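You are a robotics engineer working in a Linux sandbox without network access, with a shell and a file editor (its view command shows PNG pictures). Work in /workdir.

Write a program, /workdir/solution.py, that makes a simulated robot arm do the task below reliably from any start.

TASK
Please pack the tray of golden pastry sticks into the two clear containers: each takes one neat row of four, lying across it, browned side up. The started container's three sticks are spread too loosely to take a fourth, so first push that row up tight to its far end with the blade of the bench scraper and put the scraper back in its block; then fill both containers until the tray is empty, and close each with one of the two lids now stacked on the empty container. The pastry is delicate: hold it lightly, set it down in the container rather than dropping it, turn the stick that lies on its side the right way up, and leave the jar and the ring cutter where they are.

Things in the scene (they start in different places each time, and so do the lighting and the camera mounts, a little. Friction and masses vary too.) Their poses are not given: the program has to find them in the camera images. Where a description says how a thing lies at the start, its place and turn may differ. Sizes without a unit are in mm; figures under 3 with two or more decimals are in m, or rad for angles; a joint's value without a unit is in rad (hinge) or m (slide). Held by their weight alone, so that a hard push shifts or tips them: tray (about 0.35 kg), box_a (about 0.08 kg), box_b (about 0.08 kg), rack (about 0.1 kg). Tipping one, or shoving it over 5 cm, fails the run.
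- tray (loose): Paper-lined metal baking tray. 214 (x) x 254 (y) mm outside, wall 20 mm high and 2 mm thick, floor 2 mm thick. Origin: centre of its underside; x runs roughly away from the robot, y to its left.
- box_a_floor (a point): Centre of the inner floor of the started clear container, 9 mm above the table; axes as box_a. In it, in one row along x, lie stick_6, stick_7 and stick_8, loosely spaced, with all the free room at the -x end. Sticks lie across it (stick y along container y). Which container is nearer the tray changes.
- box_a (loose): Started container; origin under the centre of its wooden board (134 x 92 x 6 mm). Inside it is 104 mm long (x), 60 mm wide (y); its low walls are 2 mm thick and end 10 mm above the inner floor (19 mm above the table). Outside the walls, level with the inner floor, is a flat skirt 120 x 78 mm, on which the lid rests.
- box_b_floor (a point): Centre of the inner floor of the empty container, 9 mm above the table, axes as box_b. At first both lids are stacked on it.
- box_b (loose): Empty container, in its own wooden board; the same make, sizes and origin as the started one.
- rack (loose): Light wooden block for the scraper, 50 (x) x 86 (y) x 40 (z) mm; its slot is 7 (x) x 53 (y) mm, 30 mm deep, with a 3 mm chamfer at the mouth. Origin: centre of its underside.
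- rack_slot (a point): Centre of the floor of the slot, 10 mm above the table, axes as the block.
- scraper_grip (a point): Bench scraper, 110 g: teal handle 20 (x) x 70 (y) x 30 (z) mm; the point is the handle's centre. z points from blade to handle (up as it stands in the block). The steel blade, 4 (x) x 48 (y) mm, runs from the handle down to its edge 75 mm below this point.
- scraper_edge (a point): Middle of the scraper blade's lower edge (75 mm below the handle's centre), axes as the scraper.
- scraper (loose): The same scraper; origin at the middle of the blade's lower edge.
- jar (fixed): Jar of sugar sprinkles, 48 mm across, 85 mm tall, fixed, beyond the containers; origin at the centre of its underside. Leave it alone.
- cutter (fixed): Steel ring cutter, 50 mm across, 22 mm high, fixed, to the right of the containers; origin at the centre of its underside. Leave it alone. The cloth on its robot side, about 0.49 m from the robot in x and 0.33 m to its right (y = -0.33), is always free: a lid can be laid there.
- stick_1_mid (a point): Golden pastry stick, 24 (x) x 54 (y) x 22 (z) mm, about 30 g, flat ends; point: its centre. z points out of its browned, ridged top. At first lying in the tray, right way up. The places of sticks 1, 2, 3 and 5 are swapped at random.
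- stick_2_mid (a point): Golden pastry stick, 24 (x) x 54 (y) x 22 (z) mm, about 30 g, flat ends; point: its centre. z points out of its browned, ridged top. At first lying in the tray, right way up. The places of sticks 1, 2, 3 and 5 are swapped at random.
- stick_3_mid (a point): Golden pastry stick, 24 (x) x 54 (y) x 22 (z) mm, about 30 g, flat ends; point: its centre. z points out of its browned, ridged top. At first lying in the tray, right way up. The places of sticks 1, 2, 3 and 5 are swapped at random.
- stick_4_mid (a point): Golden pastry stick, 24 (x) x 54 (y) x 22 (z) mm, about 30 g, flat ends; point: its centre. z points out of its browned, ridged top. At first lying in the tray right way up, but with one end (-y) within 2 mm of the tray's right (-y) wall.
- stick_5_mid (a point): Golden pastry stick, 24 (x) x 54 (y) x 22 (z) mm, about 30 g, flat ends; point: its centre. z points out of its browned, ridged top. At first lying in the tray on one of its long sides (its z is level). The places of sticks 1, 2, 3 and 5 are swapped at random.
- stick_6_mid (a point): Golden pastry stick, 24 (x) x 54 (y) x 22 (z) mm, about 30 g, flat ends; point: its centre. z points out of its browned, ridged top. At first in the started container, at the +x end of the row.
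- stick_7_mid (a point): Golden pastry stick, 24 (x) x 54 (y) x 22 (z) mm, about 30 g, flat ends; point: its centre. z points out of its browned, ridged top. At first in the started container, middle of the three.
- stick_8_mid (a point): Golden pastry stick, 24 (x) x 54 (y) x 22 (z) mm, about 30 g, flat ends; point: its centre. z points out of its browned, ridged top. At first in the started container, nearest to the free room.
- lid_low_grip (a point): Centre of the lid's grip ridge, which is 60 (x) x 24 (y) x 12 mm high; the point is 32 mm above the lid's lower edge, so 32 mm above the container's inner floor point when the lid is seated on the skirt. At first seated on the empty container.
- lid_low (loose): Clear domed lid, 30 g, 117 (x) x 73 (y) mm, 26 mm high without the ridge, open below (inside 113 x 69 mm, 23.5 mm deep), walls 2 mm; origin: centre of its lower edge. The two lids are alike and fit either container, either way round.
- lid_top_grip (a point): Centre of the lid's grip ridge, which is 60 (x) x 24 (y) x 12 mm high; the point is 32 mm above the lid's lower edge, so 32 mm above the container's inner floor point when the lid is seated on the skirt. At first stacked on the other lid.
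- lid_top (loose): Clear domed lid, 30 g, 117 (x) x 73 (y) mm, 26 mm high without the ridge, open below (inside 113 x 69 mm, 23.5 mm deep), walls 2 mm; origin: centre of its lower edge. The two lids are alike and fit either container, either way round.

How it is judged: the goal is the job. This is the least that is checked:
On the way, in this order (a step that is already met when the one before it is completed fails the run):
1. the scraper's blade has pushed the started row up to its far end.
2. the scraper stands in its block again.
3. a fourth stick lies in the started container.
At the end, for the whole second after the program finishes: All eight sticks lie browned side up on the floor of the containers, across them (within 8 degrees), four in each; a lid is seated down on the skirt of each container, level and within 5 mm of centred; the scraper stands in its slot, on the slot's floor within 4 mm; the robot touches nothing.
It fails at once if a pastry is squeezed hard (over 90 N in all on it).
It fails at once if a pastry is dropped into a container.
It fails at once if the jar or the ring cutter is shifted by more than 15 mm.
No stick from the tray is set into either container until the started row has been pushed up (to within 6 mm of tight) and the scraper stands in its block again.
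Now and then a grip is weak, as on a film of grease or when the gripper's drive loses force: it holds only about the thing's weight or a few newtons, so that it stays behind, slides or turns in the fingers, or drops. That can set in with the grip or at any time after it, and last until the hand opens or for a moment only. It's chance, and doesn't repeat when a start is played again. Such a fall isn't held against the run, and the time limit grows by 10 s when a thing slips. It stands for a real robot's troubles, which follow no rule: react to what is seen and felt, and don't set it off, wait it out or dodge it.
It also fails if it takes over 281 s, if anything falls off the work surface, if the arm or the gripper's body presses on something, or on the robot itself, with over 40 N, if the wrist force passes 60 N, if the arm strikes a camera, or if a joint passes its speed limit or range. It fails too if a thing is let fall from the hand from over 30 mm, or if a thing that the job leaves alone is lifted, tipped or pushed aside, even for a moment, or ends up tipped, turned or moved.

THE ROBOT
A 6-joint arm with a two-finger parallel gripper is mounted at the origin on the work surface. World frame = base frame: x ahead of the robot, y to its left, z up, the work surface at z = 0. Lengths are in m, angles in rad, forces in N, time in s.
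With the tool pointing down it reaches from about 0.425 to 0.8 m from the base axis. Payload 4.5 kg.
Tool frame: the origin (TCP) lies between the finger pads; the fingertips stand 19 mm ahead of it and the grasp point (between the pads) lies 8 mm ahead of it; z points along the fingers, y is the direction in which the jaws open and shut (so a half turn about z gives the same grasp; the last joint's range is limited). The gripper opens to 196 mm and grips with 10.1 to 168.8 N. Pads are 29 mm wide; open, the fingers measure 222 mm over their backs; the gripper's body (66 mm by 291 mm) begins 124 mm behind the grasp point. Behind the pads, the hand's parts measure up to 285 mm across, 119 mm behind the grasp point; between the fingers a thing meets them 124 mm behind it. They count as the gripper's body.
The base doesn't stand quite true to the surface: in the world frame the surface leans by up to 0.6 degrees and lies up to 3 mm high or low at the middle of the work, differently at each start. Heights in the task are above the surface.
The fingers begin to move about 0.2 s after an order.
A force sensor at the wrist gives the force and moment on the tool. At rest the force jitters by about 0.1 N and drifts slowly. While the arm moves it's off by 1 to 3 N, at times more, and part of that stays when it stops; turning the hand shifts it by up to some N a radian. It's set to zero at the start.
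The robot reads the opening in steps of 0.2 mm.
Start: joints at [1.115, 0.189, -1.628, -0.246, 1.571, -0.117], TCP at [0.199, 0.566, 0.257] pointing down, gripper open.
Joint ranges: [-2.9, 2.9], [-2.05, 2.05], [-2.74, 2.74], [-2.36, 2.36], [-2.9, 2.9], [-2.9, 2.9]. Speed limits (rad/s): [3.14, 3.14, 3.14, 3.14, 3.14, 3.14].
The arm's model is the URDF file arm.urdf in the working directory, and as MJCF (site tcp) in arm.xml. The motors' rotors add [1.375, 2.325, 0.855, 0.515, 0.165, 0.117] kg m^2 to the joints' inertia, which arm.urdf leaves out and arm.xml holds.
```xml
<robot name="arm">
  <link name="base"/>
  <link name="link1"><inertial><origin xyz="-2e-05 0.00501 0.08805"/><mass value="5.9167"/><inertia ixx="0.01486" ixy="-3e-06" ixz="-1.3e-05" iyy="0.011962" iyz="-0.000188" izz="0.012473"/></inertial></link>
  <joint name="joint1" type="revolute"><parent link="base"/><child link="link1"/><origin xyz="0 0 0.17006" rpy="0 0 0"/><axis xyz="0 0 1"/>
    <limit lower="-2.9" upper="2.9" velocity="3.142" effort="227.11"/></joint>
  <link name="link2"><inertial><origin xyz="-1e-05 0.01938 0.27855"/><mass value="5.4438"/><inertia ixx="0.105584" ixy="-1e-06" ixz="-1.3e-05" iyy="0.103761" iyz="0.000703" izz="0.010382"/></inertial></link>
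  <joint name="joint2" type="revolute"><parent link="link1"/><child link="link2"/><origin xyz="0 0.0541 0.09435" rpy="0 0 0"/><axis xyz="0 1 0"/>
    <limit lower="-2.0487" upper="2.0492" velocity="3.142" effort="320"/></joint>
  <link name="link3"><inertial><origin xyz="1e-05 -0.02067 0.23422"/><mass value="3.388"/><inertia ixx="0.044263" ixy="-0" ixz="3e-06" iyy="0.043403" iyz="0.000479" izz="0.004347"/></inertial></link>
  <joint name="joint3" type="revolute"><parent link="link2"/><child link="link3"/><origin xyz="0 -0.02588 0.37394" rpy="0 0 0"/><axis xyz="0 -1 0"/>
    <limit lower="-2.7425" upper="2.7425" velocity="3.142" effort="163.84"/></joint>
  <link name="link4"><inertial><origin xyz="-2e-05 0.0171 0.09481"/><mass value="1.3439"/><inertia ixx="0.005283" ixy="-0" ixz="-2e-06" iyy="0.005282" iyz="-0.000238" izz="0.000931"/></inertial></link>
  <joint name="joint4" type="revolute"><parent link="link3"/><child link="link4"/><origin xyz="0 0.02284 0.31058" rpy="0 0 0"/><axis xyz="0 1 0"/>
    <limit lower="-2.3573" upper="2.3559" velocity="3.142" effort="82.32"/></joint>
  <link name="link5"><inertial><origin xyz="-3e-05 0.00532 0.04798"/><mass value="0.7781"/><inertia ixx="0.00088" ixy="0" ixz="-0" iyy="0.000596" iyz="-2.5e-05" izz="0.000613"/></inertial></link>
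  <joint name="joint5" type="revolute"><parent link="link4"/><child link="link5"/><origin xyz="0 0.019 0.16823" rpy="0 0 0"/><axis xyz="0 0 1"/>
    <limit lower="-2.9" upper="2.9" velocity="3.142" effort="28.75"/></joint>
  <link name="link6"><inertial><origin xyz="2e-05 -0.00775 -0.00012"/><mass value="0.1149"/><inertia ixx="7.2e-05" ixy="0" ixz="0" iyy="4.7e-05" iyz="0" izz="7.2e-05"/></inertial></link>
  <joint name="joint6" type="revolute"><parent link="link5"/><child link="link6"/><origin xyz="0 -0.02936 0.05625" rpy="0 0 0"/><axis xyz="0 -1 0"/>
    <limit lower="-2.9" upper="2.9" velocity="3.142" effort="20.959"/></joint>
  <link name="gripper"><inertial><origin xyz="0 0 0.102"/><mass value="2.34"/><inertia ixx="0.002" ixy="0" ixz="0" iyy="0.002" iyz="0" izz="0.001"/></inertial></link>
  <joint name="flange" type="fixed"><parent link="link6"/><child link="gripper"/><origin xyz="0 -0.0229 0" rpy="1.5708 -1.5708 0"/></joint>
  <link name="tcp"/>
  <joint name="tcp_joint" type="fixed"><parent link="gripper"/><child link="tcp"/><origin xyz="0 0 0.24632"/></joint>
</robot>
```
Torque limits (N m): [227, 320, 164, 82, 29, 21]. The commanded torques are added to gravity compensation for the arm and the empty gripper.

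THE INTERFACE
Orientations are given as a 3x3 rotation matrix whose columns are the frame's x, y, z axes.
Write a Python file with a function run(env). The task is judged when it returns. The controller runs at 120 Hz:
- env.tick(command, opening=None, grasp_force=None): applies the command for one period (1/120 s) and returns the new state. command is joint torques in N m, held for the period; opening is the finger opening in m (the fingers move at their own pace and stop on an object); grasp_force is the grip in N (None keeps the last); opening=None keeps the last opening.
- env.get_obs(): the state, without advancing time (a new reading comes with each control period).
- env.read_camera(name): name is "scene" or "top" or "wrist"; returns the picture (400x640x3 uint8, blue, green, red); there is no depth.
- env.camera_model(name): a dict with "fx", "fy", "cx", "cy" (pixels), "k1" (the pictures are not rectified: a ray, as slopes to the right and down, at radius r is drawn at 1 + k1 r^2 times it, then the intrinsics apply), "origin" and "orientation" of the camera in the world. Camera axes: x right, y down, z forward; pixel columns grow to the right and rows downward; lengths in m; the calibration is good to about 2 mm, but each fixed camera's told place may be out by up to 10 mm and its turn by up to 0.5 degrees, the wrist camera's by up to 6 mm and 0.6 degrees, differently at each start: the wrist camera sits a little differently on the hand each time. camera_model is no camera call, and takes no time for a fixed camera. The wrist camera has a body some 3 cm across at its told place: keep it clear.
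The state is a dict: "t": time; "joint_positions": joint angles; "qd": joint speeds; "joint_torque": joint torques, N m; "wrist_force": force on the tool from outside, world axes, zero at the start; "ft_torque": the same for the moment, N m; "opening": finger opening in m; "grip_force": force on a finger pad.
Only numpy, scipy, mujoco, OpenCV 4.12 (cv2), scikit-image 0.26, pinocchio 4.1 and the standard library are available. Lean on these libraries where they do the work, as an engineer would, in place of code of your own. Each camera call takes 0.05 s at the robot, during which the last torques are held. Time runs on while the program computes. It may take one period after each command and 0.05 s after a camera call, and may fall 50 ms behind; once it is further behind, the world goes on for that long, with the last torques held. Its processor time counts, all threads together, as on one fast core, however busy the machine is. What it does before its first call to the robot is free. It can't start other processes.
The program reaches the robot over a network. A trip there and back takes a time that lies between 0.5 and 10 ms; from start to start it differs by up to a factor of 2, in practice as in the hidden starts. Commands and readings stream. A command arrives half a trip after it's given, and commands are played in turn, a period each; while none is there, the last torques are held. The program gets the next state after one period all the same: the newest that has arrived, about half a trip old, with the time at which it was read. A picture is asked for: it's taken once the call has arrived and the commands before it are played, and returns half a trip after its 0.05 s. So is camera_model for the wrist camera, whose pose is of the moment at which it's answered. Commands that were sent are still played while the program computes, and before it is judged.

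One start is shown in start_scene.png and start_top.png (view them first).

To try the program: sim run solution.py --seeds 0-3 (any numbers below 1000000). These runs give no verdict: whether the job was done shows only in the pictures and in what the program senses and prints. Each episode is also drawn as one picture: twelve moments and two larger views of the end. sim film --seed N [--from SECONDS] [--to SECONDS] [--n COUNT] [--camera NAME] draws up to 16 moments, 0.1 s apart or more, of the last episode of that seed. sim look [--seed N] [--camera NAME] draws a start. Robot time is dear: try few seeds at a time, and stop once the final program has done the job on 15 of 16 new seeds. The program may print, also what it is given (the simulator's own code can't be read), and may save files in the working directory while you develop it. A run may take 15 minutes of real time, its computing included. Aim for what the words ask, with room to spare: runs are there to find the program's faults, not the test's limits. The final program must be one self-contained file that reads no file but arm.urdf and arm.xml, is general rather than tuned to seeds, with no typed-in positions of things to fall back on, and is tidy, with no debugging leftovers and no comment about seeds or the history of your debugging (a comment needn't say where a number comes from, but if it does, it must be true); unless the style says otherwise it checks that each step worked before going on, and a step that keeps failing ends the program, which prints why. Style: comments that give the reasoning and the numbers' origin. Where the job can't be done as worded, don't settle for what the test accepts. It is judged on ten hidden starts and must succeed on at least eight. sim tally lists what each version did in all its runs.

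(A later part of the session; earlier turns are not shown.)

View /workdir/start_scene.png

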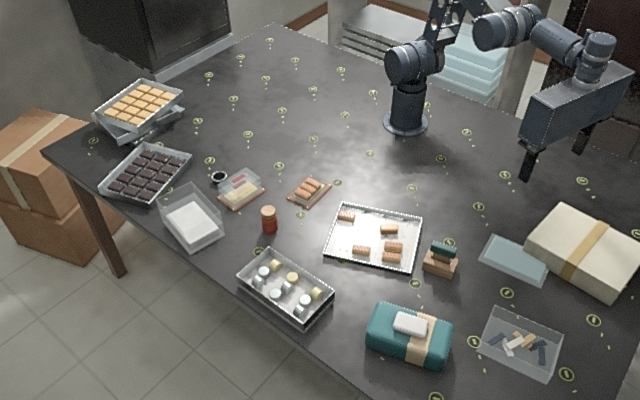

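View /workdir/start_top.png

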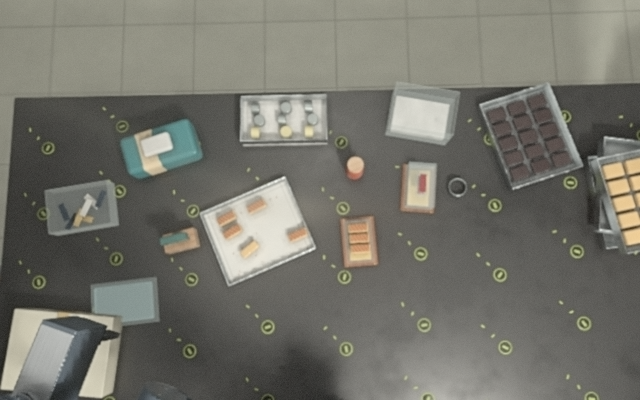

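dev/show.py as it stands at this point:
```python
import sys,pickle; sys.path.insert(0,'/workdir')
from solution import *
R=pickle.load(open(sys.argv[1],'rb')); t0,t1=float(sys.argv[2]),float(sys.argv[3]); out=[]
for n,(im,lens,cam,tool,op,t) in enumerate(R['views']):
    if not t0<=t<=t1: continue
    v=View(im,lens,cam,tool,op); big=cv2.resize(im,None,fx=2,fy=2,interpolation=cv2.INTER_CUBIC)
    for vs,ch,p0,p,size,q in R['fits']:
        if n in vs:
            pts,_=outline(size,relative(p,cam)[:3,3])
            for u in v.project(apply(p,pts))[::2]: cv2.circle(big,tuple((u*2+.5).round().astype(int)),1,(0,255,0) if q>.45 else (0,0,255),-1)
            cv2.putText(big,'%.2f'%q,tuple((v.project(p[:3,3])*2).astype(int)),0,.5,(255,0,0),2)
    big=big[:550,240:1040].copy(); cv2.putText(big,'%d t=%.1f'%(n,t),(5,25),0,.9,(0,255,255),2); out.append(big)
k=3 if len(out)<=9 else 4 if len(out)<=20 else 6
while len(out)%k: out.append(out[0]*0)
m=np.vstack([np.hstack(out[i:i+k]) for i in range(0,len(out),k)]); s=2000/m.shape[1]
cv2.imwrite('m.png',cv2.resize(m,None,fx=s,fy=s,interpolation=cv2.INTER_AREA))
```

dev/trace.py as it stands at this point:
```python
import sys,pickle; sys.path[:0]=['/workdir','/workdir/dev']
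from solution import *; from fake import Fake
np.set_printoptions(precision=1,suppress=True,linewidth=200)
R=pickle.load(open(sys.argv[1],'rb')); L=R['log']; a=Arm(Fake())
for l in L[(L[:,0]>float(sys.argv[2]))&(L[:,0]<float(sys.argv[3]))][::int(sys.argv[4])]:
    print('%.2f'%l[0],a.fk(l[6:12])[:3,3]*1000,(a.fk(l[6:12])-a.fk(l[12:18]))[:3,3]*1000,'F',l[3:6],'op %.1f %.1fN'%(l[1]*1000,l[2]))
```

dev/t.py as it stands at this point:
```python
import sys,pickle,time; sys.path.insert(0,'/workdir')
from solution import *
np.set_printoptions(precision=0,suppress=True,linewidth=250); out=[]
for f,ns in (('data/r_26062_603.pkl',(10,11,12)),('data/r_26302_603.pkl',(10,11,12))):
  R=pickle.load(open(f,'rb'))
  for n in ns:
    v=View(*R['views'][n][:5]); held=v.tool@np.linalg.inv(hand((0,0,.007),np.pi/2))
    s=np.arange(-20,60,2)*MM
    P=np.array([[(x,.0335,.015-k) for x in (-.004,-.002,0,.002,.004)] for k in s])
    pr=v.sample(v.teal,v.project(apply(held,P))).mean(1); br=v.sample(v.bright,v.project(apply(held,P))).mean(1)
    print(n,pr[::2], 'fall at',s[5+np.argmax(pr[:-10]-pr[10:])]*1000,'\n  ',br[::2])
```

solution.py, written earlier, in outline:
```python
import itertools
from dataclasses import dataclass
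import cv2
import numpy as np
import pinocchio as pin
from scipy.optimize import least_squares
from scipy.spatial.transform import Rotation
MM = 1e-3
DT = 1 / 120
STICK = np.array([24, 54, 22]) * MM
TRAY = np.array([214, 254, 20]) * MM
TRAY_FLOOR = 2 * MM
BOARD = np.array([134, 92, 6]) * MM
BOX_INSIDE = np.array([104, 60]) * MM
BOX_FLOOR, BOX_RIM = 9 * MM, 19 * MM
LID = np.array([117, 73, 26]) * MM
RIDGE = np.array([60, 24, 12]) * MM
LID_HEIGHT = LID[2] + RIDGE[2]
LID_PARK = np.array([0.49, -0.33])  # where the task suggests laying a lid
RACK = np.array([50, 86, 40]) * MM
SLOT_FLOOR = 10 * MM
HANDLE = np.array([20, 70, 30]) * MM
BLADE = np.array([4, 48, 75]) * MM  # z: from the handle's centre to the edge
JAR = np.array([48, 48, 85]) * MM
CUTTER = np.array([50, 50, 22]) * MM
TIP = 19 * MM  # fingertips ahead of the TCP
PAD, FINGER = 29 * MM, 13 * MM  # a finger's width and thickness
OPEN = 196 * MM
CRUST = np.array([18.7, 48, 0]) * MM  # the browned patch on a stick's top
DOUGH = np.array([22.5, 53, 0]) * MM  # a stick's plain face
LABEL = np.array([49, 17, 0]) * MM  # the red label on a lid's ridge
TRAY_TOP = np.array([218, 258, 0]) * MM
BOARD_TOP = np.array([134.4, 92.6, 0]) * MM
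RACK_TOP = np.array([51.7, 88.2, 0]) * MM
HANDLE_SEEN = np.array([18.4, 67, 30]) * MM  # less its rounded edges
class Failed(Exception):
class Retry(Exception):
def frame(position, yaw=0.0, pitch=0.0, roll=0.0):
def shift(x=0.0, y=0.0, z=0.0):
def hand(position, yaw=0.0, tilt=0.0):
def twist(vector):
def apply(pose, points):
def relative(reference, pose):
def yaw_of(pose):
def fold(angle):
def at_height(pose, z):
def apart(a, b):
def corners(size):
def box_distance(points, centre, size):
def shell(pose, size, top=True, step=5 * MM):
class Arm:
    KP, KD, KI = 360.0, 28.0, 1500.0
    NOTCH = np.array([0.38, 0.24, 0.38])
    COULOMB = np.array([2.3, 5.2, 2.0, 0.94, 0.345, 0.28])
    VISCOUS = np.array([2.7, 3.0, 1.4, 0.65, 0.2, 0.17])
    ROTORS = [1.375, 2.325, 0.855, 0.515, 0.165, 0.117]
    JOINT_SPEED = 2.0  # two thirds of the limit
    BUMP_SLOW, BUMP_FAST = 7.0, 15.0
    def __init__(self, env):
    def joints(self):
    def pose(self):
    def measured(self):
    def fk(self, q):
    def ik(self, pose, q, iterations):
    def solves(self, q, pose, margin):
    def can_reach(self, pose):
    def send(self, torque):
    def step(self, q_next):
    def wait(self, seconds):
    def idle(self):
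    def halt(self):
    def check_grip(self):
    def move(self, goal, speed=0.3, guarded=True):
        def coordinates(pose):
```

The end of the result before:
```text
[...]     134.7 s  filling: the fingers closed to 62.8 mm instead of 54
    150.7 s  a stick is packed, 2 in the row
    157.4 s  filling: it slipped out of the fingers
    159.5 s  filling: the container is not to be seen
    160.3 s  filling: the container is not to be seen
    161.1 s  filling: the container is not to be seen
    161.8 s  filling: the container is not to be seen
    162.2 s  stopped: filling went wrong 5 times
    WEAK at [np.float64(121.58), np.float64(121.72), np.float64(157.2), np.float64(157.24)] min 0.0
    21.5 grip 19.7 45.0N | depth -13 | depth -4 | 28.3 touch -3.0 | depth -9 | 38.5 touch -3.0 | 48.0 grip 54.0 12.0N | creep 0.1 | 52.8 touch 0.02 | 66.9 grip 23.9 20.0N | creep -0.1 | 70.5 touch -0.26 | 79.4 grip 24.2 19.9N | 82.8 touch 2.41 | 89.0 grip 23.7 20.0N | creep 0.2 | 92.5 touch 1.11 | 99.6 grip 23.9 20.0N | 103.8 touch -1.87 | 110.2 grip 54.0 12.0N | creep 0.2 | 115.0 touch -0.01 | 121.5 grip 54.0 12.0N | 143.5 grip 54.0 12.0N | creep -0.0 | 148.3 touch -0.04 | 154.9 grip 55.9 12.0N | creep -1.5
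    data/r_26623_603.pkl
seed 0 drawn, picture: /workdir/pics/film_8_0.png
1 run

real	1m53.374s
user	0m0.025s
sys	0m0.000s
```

```bash
cd /workdir; python3 dev/show.py data/r_26623_603.pkl 20 96; cp m.png m1.png; python3 dev/show.py data/r_26623_603.pkl 116 160;  python3 dev/trace.py data/r_26623_603.pkl 57.8 59.2 6; python3 dev/trace.py data/r_26623_603.pkl 121.2 122 4; python3 dev/trace.py data/r_26623_603.pkl 154.4 157.6 10
```

View /workdir/m1.png

View /workdir/m.png

```text
57.81 [ 570.7 -156.9  117.5] [-0.  -0.1 -0.1] F [ 1.5 -1.7 -0.3] op 50.2 0.0N
57.86 [ 570.7 -156.8  117.5] [-0.  -0.1 -0.1] F [ 1.5 -1.7 -0.3] op 42.4 0.0N
57.91 [ 570.7 -156.8  117.5] [-0.  -0.1 -0.1] F [ 1.4 -1.6 -0.3] op 39.5 0.0N
57.96 [ 570.7 -156.9  117.5] [-0.  -0.1 -0.1] F [ 1.2 -1.6 -0.5] op 38.6 0.0N
58.01 [ 570.7 -156.8  117.3] [-0.  -0.1  0.5] F [ 1.6 -1.2  1.4] op 38.2 0.0N
58.06 [ 570.6 -156.8  116. ] [-0.1 -0.   0.8] F [ 1.2 -2.1  1. ] op 38.0 0.0N
58.11 [ 570.6 -156.8  114.1] [-0.1 -0.   0.6] F [ 1.6 -1.8 -0.5] op 38.0 0.0N
58.16 [ 570.5 -156.8  112.9] [-0.2 -0.   0.1] F [ 0.8 -1.8 -1. ] op 38.0 0.0N
58.21 [ 570.6 -156.8  112.8] [-0.1 -0.1  0.1] F [ 1.3 -1.9  0.5] op 38.0 0.0N
58.26 [ 570.6 -156.7  112.7] [-0.1 -0.   0.3] F [ 0.6 -1.6  0.7] op 38.0 0.0N
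58.31 [ 570.7 -156.8  112. ] [-0.1 -0.1  0.4] F [ 1.  -1.7  1. ] op 38.0 0.0N
58.36 [ 570.7 -156.8  110.6] [-0.  -0.1  0.5] F [ 1.5 -1.2  1.3] op 38.0 0.0N
58.41 [ 570.6 -156.8  108.3] [-0.1 -0.1  0.5] F [ 1.7 -1.1  1. ] op 38.0 0.0N
58.46 [ 570.6 -156.8  105.5] [-0.1 -0.1  0.6] F [ 1.4 -1.4  1.1] op 38.0 0.0N
58.51 [ 570.6 -156.8  102. ] [-0.1 -0.1  0.6] F [ 0.5 -2.2  0.6] op 38.0 0.0N
58.56 [ 570.6 -156.8   98.3] [-0.1 -0.1  0.6] F [ 1.3 -1.7  0.3] op 38.0 0.0N
58.61 [ 570.6 -156.7   94.5] [-0.1 -0.1  0.5] F [ 1.  -1.2  0.2] op 38.0 0.0N
58.66 [ 572.1 -157.9   94.6] [ 0.3 -0.2  0.5] F [ 2.  -3.6  2.5] op 38.0 0.0N
58.71 [ 572.  -157.8   94.4] [ 0.2 -0.1  0.3] F [ 1.9 -0.6 -0.3] op 38.0 0.3N
58.76 [ 571.9 -157.7   94.3] [ 0.1 -0.   0.2] F [ 1.1 -2.   0.6] op 38.0 0.7N
58.81 [ 571.9 -157.7   94.3] [ 0.1 -0.   0.2] F [ 1.5 -1.3  0.6] op 38.0 0.7N
58.86 [ 571.9 -157.7   94.7] [ 0.1 -0.  -0.2] F [ 1.6 -1.1 -2.2] op 38.0 0.0N
58.91 [ 571.7 -157.7   96.9] [-0.1  0.  -1. ] F [ 2.1 -1.4 -1.9] op 38.0 0.0N
58.96 [ 571.7 -157.7  101.3] [-0.1  0.1 -1.1] F [ 0.9 -2.3 -1. ] op 38.0 0.0N
59.01 [ 571.7 -157.7  106. ] [-0.   0.1 -0.6] F [ 1.2 -1.4  2.5] op 38.0 0.0N
59.06 [ 571.8 -157.7  108.9] [0.  0.1 0.1] F [ 1.7 -1.4  2.8] op 38.0 0.0N
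59.11 [ 571.7 -157.7  109.3] [-0.   0.1  0.2] F [ 1.4 -1.9 -0.5] op 38.0 0.0N
59.16 [ 571.8 -157.7  109.5] [ 0.   0.1 -0.1] F [ 1.8 -1.9 -1.8] op 38.0 0.0N
121.21 [599.8 114.4  36.6] [ 0.  -0.2  0. ] F [ 1.2 -2.4  0. ] op 65.9 0.0N
121.24 [599.8 114.4  36.6] [ 0.  -0.2  0. ] F [ 1.3 -2.5  0.3] op 65.9 0.0N
121.28 [599.8 114.4  36.6] [ 0.  -0.2  0. ] F [ 1.3 -2.3 -0.1] op 65.9 0.0N
121.31 [599.8 114.4  36.6] [ 0.  -0.2 -0. ] F [ 1.3 -2.3  0.1] op 64.5 0.0N
121.34 [599.8 114.4  36.6] [ 0.  -0.2  0. ] F [ 1.4 -2.3  0.1] op 59.9 0.0N
121.38 [599.8 114.4  36.7] [ 0.1 -0.2  0. ] F [ 1.  -2.1  0.2] op 54.0 2.3N
121.41 [599.8 114.4  36.6] [ 0.  -0.2 -0. ] F [ 1.3 -2.3  0. ] op 54.0 12.0N
121.44 [599.8 114.4  36.6] [ 0.  -0.2  0. ] F [ 1.4 -2.1  0.2] op 54.0 12.0N
121.47 [599.8 114.4  36.6] [ 0.  -0.2 -0. ] F [ 1.2 -2.2  0. ] op 54.0 12.0N
121.51 [599.8 114.5  36.6] [ 0.  -0.1 -0. ] F [ 1.2 -2.1  0.2] op 54.0 12.0N
121.54 [599.8 114.4  36.7] [ 0.  -0.2 -0.3] F [ 1.4 -2.2 -1.2] op 54.0 12.0N
121.58 [599.7 114.4  37.3] [-0.1 -0.2 -0.8] F [ 1.3 -2.3 -2. ] op 54.0 6.8N
121.61 [599.6 114.4  38.8] [-0.1 -0.2 -1.2] F [ 1.2 -2.  -2. ] op 54.0 2.2N
121.64 [599.7 114.4  41.2] [-0.1 -0.2 -1.1] F [ 1.  -2.2 -0.8] op 54.0 1.0N
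121.67 [599.8 114.4  43.8] [ 0.  -0.2 -0.9] F [ 0.9 -2.   0.9] op 54.0 0.8N
121.71 [599.8 114.4  46.2] [ 0.1 -0.1 -0.5] F [ 1.3 -1.9  1. ] op 51.5 0.0N
121.74 [599.9 114.4  47.7] [0.  0.  0.1] F [ 1.4 -1.9 12.2] op 41.4 0.0N
121.78 [599.8 114.4  47.3] [-0.1  0.  -0.2] F [ 1.9 -2.1  1.6] op 26.7 0.0N
121.81 [599.8 114.4  47.3] [-0.1 -0.  -0.2] F [ 1.7 -2.2 -0.2] op 13.7 0.0N
121.84 [599.8 114.4  47.3] [-0.1  0.  -0.2] F [ 0.6 -2.1 -1.6] op 6.7 0.0N
121.88 [599.8 114.4  47.3] [-0.1 -0.  -0.2] F [ 1.6 -2.2  0.7] op 3.4 0.0N
121.91 [599.8 114.4  47.3] [-0.1  0.  -0.3] F [ 1.2 -2.  -1.3] op 1.7 0.0N
121.94 [599.8 114.4  47.8] [-0.1  0.  -0.5] F [ 0.5 -2.3 -2.6] op 0.8 0.0N
121.97 [599.9 114.5  49.2] [-0.   0.  -0.8] F [ 0.9 -2.1 -2.6] op 0.4 0.0N
154.41 [449.9  -9.1  35.9] [ 0.  -0.2 -0. ] F [ 1.4 -1.8 -0.4] op 65.9 0.0N
154.49 [449.9  -9.2  36. ] [ 0.  -0.2  0. ] F [ 1.5 -2.  -0.4] op 65.9 0.0N
154.57 [449.9  -9.1  35.9] [-0.  -0.2 -0. ] F [ 1.6 -1.7 -0.4] op 65.9 0.0N
154.66 [449.9  -9.1  36. ] [-0.  -0.2  0. ] F [ 1.6 -1.6 -0.3] op 65.9 0.0N
154.74 [449.8  -9.1  35.9] [-0.  -0.2 -0. ] F [ 1.5 -1.7 -0.4] op 59.9 0.0N
154.82 [449.9  -8.9  36. ] [0. 0. 0.] F [ 1.3 -1.4  0.7] op 55.9 12.0N
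154.91 [449.9  -8.9  36. ] [ 0. -0.  0.] F [ 1.4 -1.4  0.7] op 55.9 12.0N
154.99 [449.5  -8.8  37.2] [-0.4  0.1 -1.1] F [ 1.8 -1.9 -5.4] op 55.9 12.0N
155.07 [449.4  -8.8  42.8] [-0.5  0.2 -1.2] F [ 1.6 -1.9 -2.1] op 55.9 12.0N
155.16 [449.6  -8.8  47.4] [-0.3  0.2 -0.3] F [ 1.3 -1.6  0.1] op 55.9 11.9N
155.24 [449.6  -8.8  47.8] [-0.3  0.1 -0.2] F [ 2.2 -2.1 -2. ] op 55.9 11.9N
155.32 [449.4  -8.8  49.4] [-0.5  0.2 -1.2] F [ 2.3 -2.1 -5.1] op 55.9 11.9N
155.41 [449.5  -8.8  56.2] [-0.4  0.2 -1.4] F [ 1.5 -1.9 -4.2] op 55.9 11.9N
155.49 [449.7  -8.9  65.9] [-0.2  0.2 -1.1] F [ 0.8 -1.  -1.6] op 55.9 11.8N
155.57 [449.9  -8.9  74.3] [-0.   0.3 -0.4] F [ 1.2 -1.5 -0.6] op 55.9 11.8N
155.66 [449.9  -8.9  78.2] [-0.   0.3  0. ] F [ 2.2 -1.  -0.7] op 55.9 11.7N
155.74 [449.9  -8.9  78.5] [-0.1  0.3  0.1] F [ 1.2 -0.7 -1.4] op 55.9 11.7N
155.82 [451.8 -11.6  78.2] [-0.8  1.5 -0.2] F [-1.2  2.1 -2.1] op 55.9 11.7N
155.91 [459.7 -23.   78. ] [-1.5  2.6 -0.3] F [-0.7  3.1 -2.2] op 56.1 11.7N
155.99 [474.3 -44.4  77.9] [-2.   3.  -0.3] F [-0.8  3.4 -1.1] op 56.1 11.7N
156.07 [493.8 -72.7  78. ] [-2.   2.9 -0.1] F [ 1.3  1.2 -2.5] op 55.9 11.7N
156.16 [ 512.2 -103.5   76.4] [-4.2  1.8 -1.5] F [-6.4 -3.3 -2.5] op 58.8 11.3N
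156.24 [ 530.6 -131.    76.4] [-3.9  0.4 -1.4] F [-4.  -5.9 -1. ] op 63.4 11.3N
156.32 [ 546.  -149.9   77.8] [-1.1 -0.2  0.1] F [ 1.5 -5.7 -1.7] op 66.4 11.4N
156.41 [ 553.3 -159.3   78.2] [ 0.2 -0.9  0.6] F [ 0.9 -4.9 -2.3] op 67.4 11.3N
156.49 [ 554.3 -160.7   78. ] [ 0.2 -0.7  0.4] F [-2.5 -2.2 -2.2] op 67.4 11.2N
156.57 [ 554.2 -160.6   77.8] [-0.  -0.6  0.2] F [-2.2 -2.6 -2. ] op 67.4 11.2N
156.72 [ 553.9 -160.6   77.6] [-0.3 -0.6  0. ] F [-0.9 -2.1 -1.9] op 67.4 11.4N
156.80 [ 553.1 -160.3   75.8] [-1.4 -0.3 -0.2] F [-1.4 -2.7  0.5] op 67.2 11.3N
156.88 [ 552.9 -160.2   70.8] [-2.4 -0.1 -0.9] F [-3.6 -2.4  2.1] op 67.2 11.3N
156.97 [ 554.6 -161.    70.1] [-1.1 -0.8  0. ] F [-3.6 -3.4  3.2] op 67.8 11.1N
157.05 [ 554.8 -161.    70.1] [-0.9 -0.9  0.2] F [-4.2 -3.3  4.1] op 67.8 11.1N
157.13 [ 555.2 -161.2   69.3] [-0.4 -1.1  0.7] F [-3.5 -2.7  5.4] op 67.8 11.2N
157.22 [ 555.5 -162.3   67.2] [-0.1 -2.2  1.1] F [ 1.3 -3.1  1.4] op 57.3 0.2N
157.30 [ 556.2 -161.4   65.9] [0.3 0.5 0.1] F [ 0.1 -1.6 -0.4] op 20.4 0.0N
157.38 [ 555.9 -161.8   65.7] [-0.1  0.1 -0.1] F [-0.5 -0.4 -0.5] op 14.1 9.3N
157.47 [ 555.5 -161.9   66.1] [-0.4  0.  -0.8] F [-0.9 -2.  -4.3] op 13.0 11.4N
157.55 [ 554.6 -161.5   70.9] [-1.4  0.4 -2.4] F [-2.3 -1.9 -3.5] op 12.8 10.9N
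```

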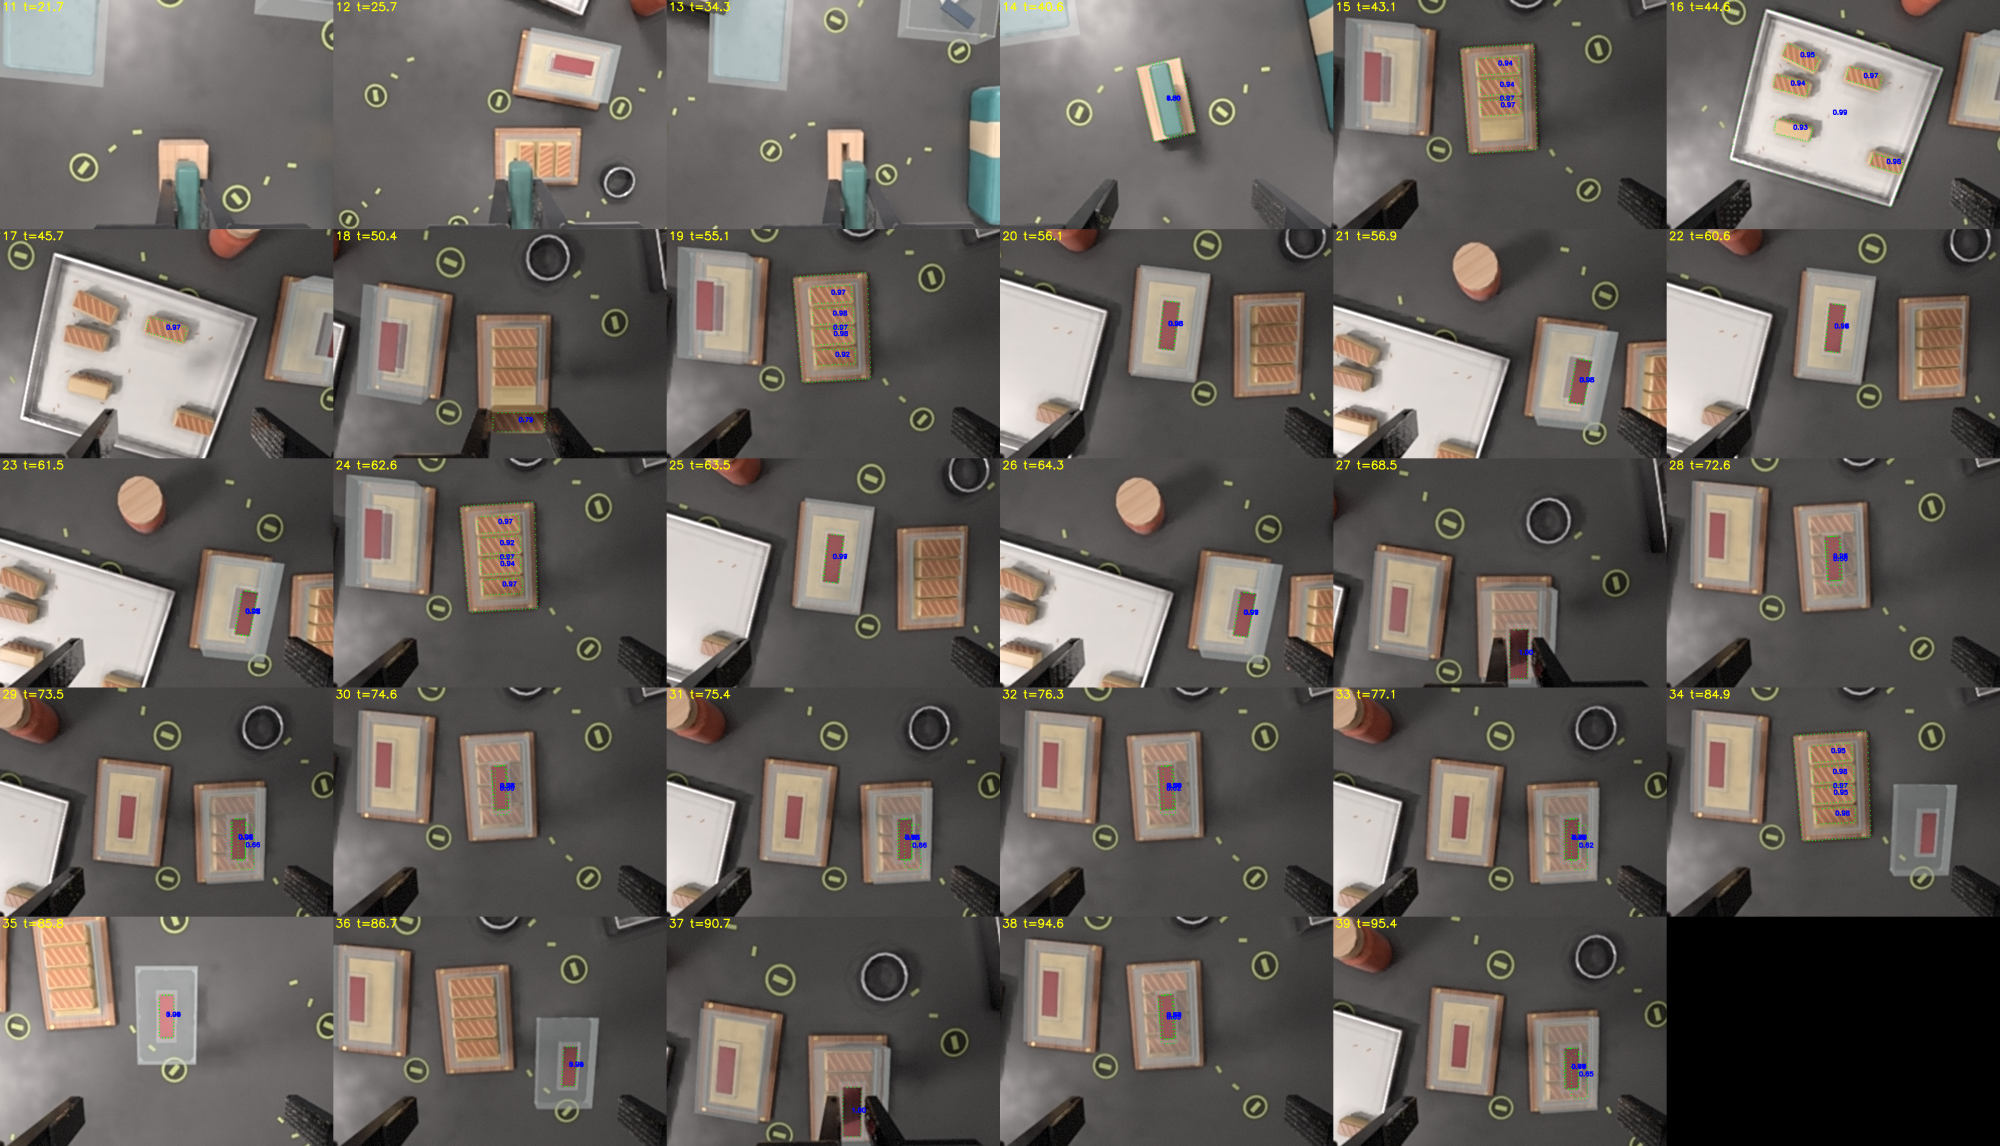

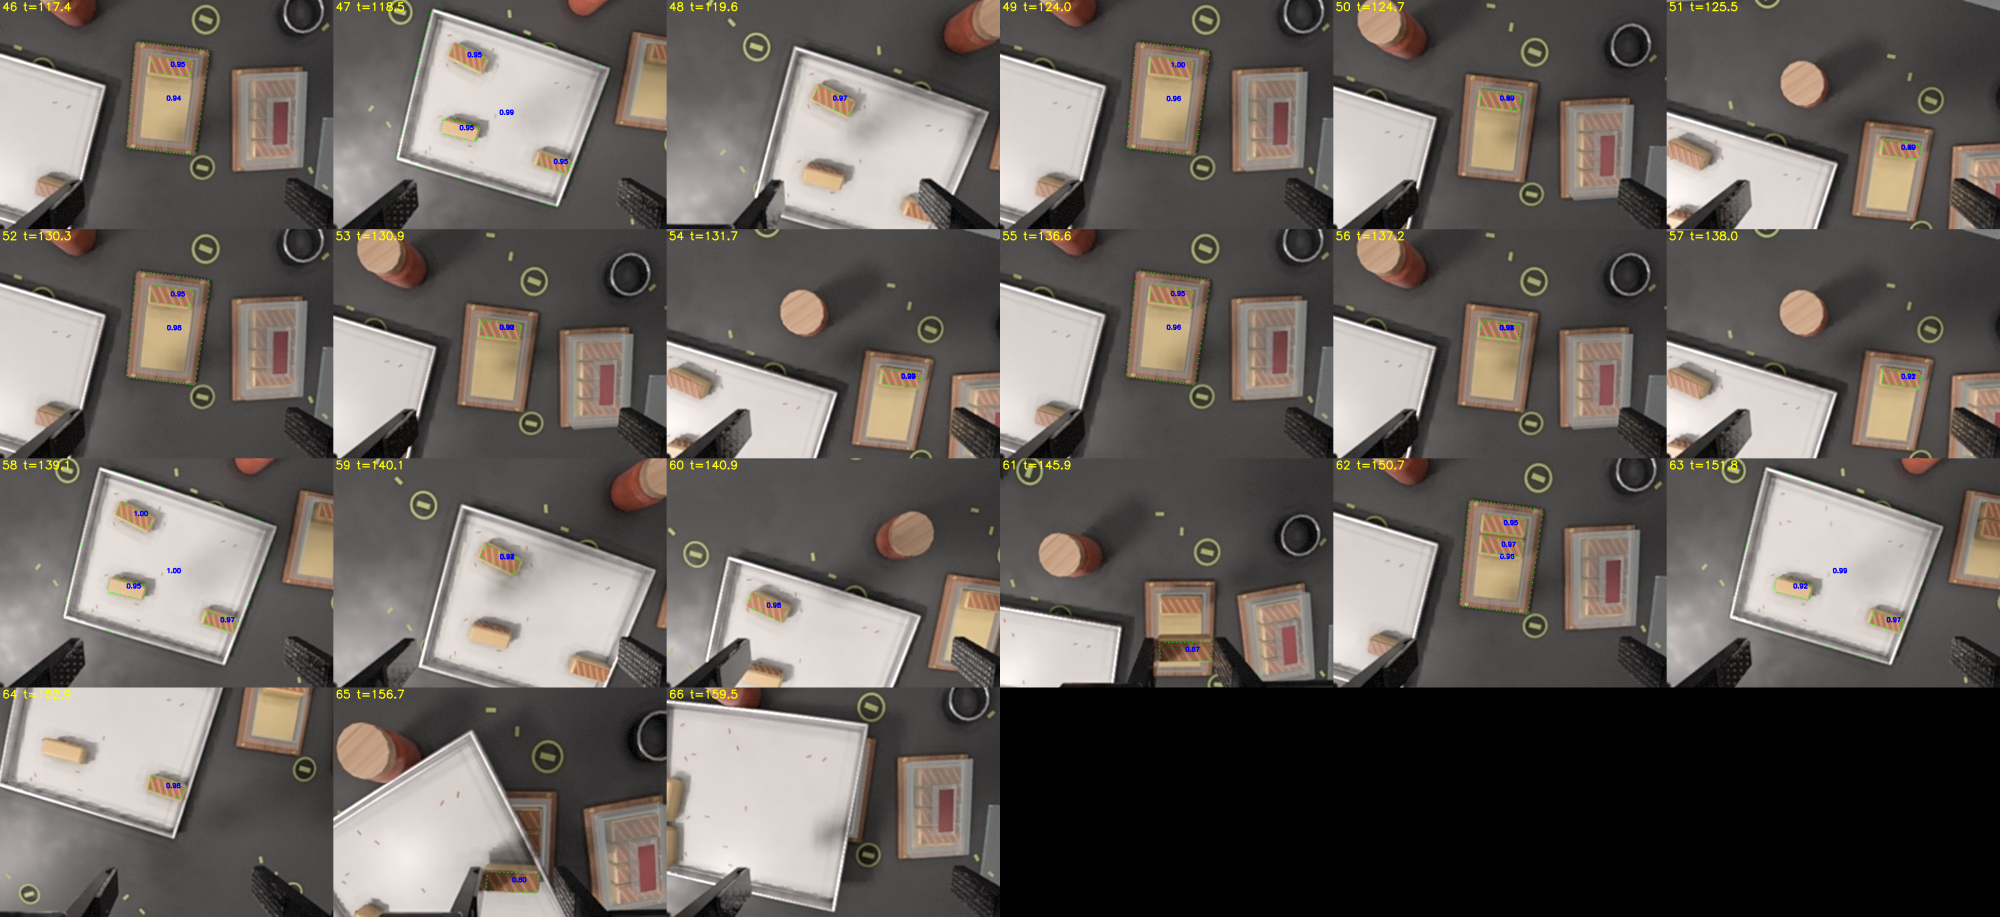

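```bash
cd /workdir; cat > dev/t.py <<'EOF'
import sys,pickle,time; sys.path.insert(0,'/workdir')
from solution import *
np.set_printoptions(precision=1,suppress=True,linewidth=250); out=[]
R=pickle.load(open('data/r_26623_603.pkl','rb')); G={}
for vs,ch,p0,p,size,q in R['fits']:
    if len(vs)>1: G.setdefault(tuple(vs),[]).append((q,p,p0,ch,size))
for vs,g in G.items():
    q,p,p0,ch,size=max(g,key=lambda x:x[0]); V=[View(*R['views'][n][:5]) for n in vs]
    l,ql=fit(V,ch,frame(p[:3,3],yaw_of(p)),size,(.01,.01,.01,0,0,.2),(3,2,2))
    f,qf=fit(V,ch,l,size,(.01,.01,.01,.1,.1,.2),(2,2,2))
    print(vs,p[:3,3]*1000,np.degrees(pin.rpy.matrixToRpy(p[:3,:3])),round(q,2),'| level',l[:3,3]*1000,round(ql,2),'| then free',f[:3,3]*1000,np.degrees(pin.rpy.matrixToRpy(f[:3,:3])),round(qf,2))
EOF
python3 dev/t.py
```

```text
(20, 21) [ 570.3 -160.7   72.8] [-29.2  -0.4  -6.1] 0.98 | level [ 570.2 -160.9   72.9] 0.97 | then free [ 570.2 -160.9   72.8] [-2.7  0.2 -7. ] 0.98
(22, 23) [ 571.7 -162.3   72.7] [-2.7  1.  -7.3] 0.98 | level [ 571.6 -162.3   72.8] 0.96 | then free [ 571.7 -162.3   72.7] [-2.   0.6 -7.2] 0.98
(25, 26) [ 571.7 -162.3   72.8] [-2.4  0.5 -7.1] 0.99 | level [ 571.6 -162.3   72.8] 1.0 | then free [ 571.7 -162.3   72.9] [-1.5  0.6 -7.2] 0.98
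(28, 29) [ 545.2 -294.    47.2] [-4.2  1.2  2.9] 0.97 | level [ 545.2 -294.    47.5] 0.95 | then free [ 545.1 -294.    47.1] [-1.   0.4  2.9] 0.95
(30, 31) [ 545.2 -294.    47. ] [-5.4  1.2  2.9] 0.95 | level [ 545.2 -294.    47.5] 0.95 | then free [ 545.2 -294.    46.8] [-1.6  0.8  3.1] 0.98
(32, 33) [ 545.1 -294.    46.8] [-4.7  0.4  2.8] 0.97 | level [ 545.1 -293.9   47.1] 0.98 | then free [ 545.1 -294.    46.7] [-1.9  1.2  2.9] 0.94
(35, 36) [ 490.8 -409.5   39.2] [-1.2  1.2 -0.4] 1.0 | level [ 490.7 -409.6   38.8] 0.99 | then free [ 490.7 -409.6   38.7] [-1.5  1.1 -0.4] 0.92
(38, 39) [ 544.8 -294.1   47.1] [-2.6  2.3  3. ] 0.97 | level [ 544.8 -294.1   47.9] 0.93 | then free [ 544.8 -294.1   47.2] [-0.9  1.7  3.1] 0.95
(40, 41) [ 571.7 -162.4   47.2] [ 0.6 -1.  -7.1] 0.98 | level [ 571.8 -162.4   47.1] 0.98 | then free [ 571.7 -162.4   47.1] [ 1.1 -0.9 -7.1] 0.98
(50, 51) [ 609.7 -165.8   30.6] [-1.2  9.6 -8.4] 0.9 | level [ 609.6 -165.7   31.2] 0.89 | then free [ 609.7 -165.7   31.1] [-0.4  6.  -7. ] 0.87
(53, 54) [ 609.6 -166.1   31. ] [-1.1  6.1 -6.8] 0.92 | level [ 609.6 -166.1   31.7] 0.92 | then free [ 609.6 -166.1   31.4] [-0.4  5.9 -6.8] 0.95
(56, 57) [ 609.6 -166.3   31.2] [-0.2  5.3 -7.3] 0.92 | level [ 609.5 -166.2   31.5] 0.94 | then free [ 609.5 -166.2   31.3] [-0.8  5.4 -7.3] 0.9
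(59, 60) [602.  113.5  24.6] [  0.6   3.6 -26.2] 0.98 | level [602.1 113.6  24.7] 0.98 | then free [602.  113.5  24.5] [  0.4   2.6 -26.2] 0.98
```

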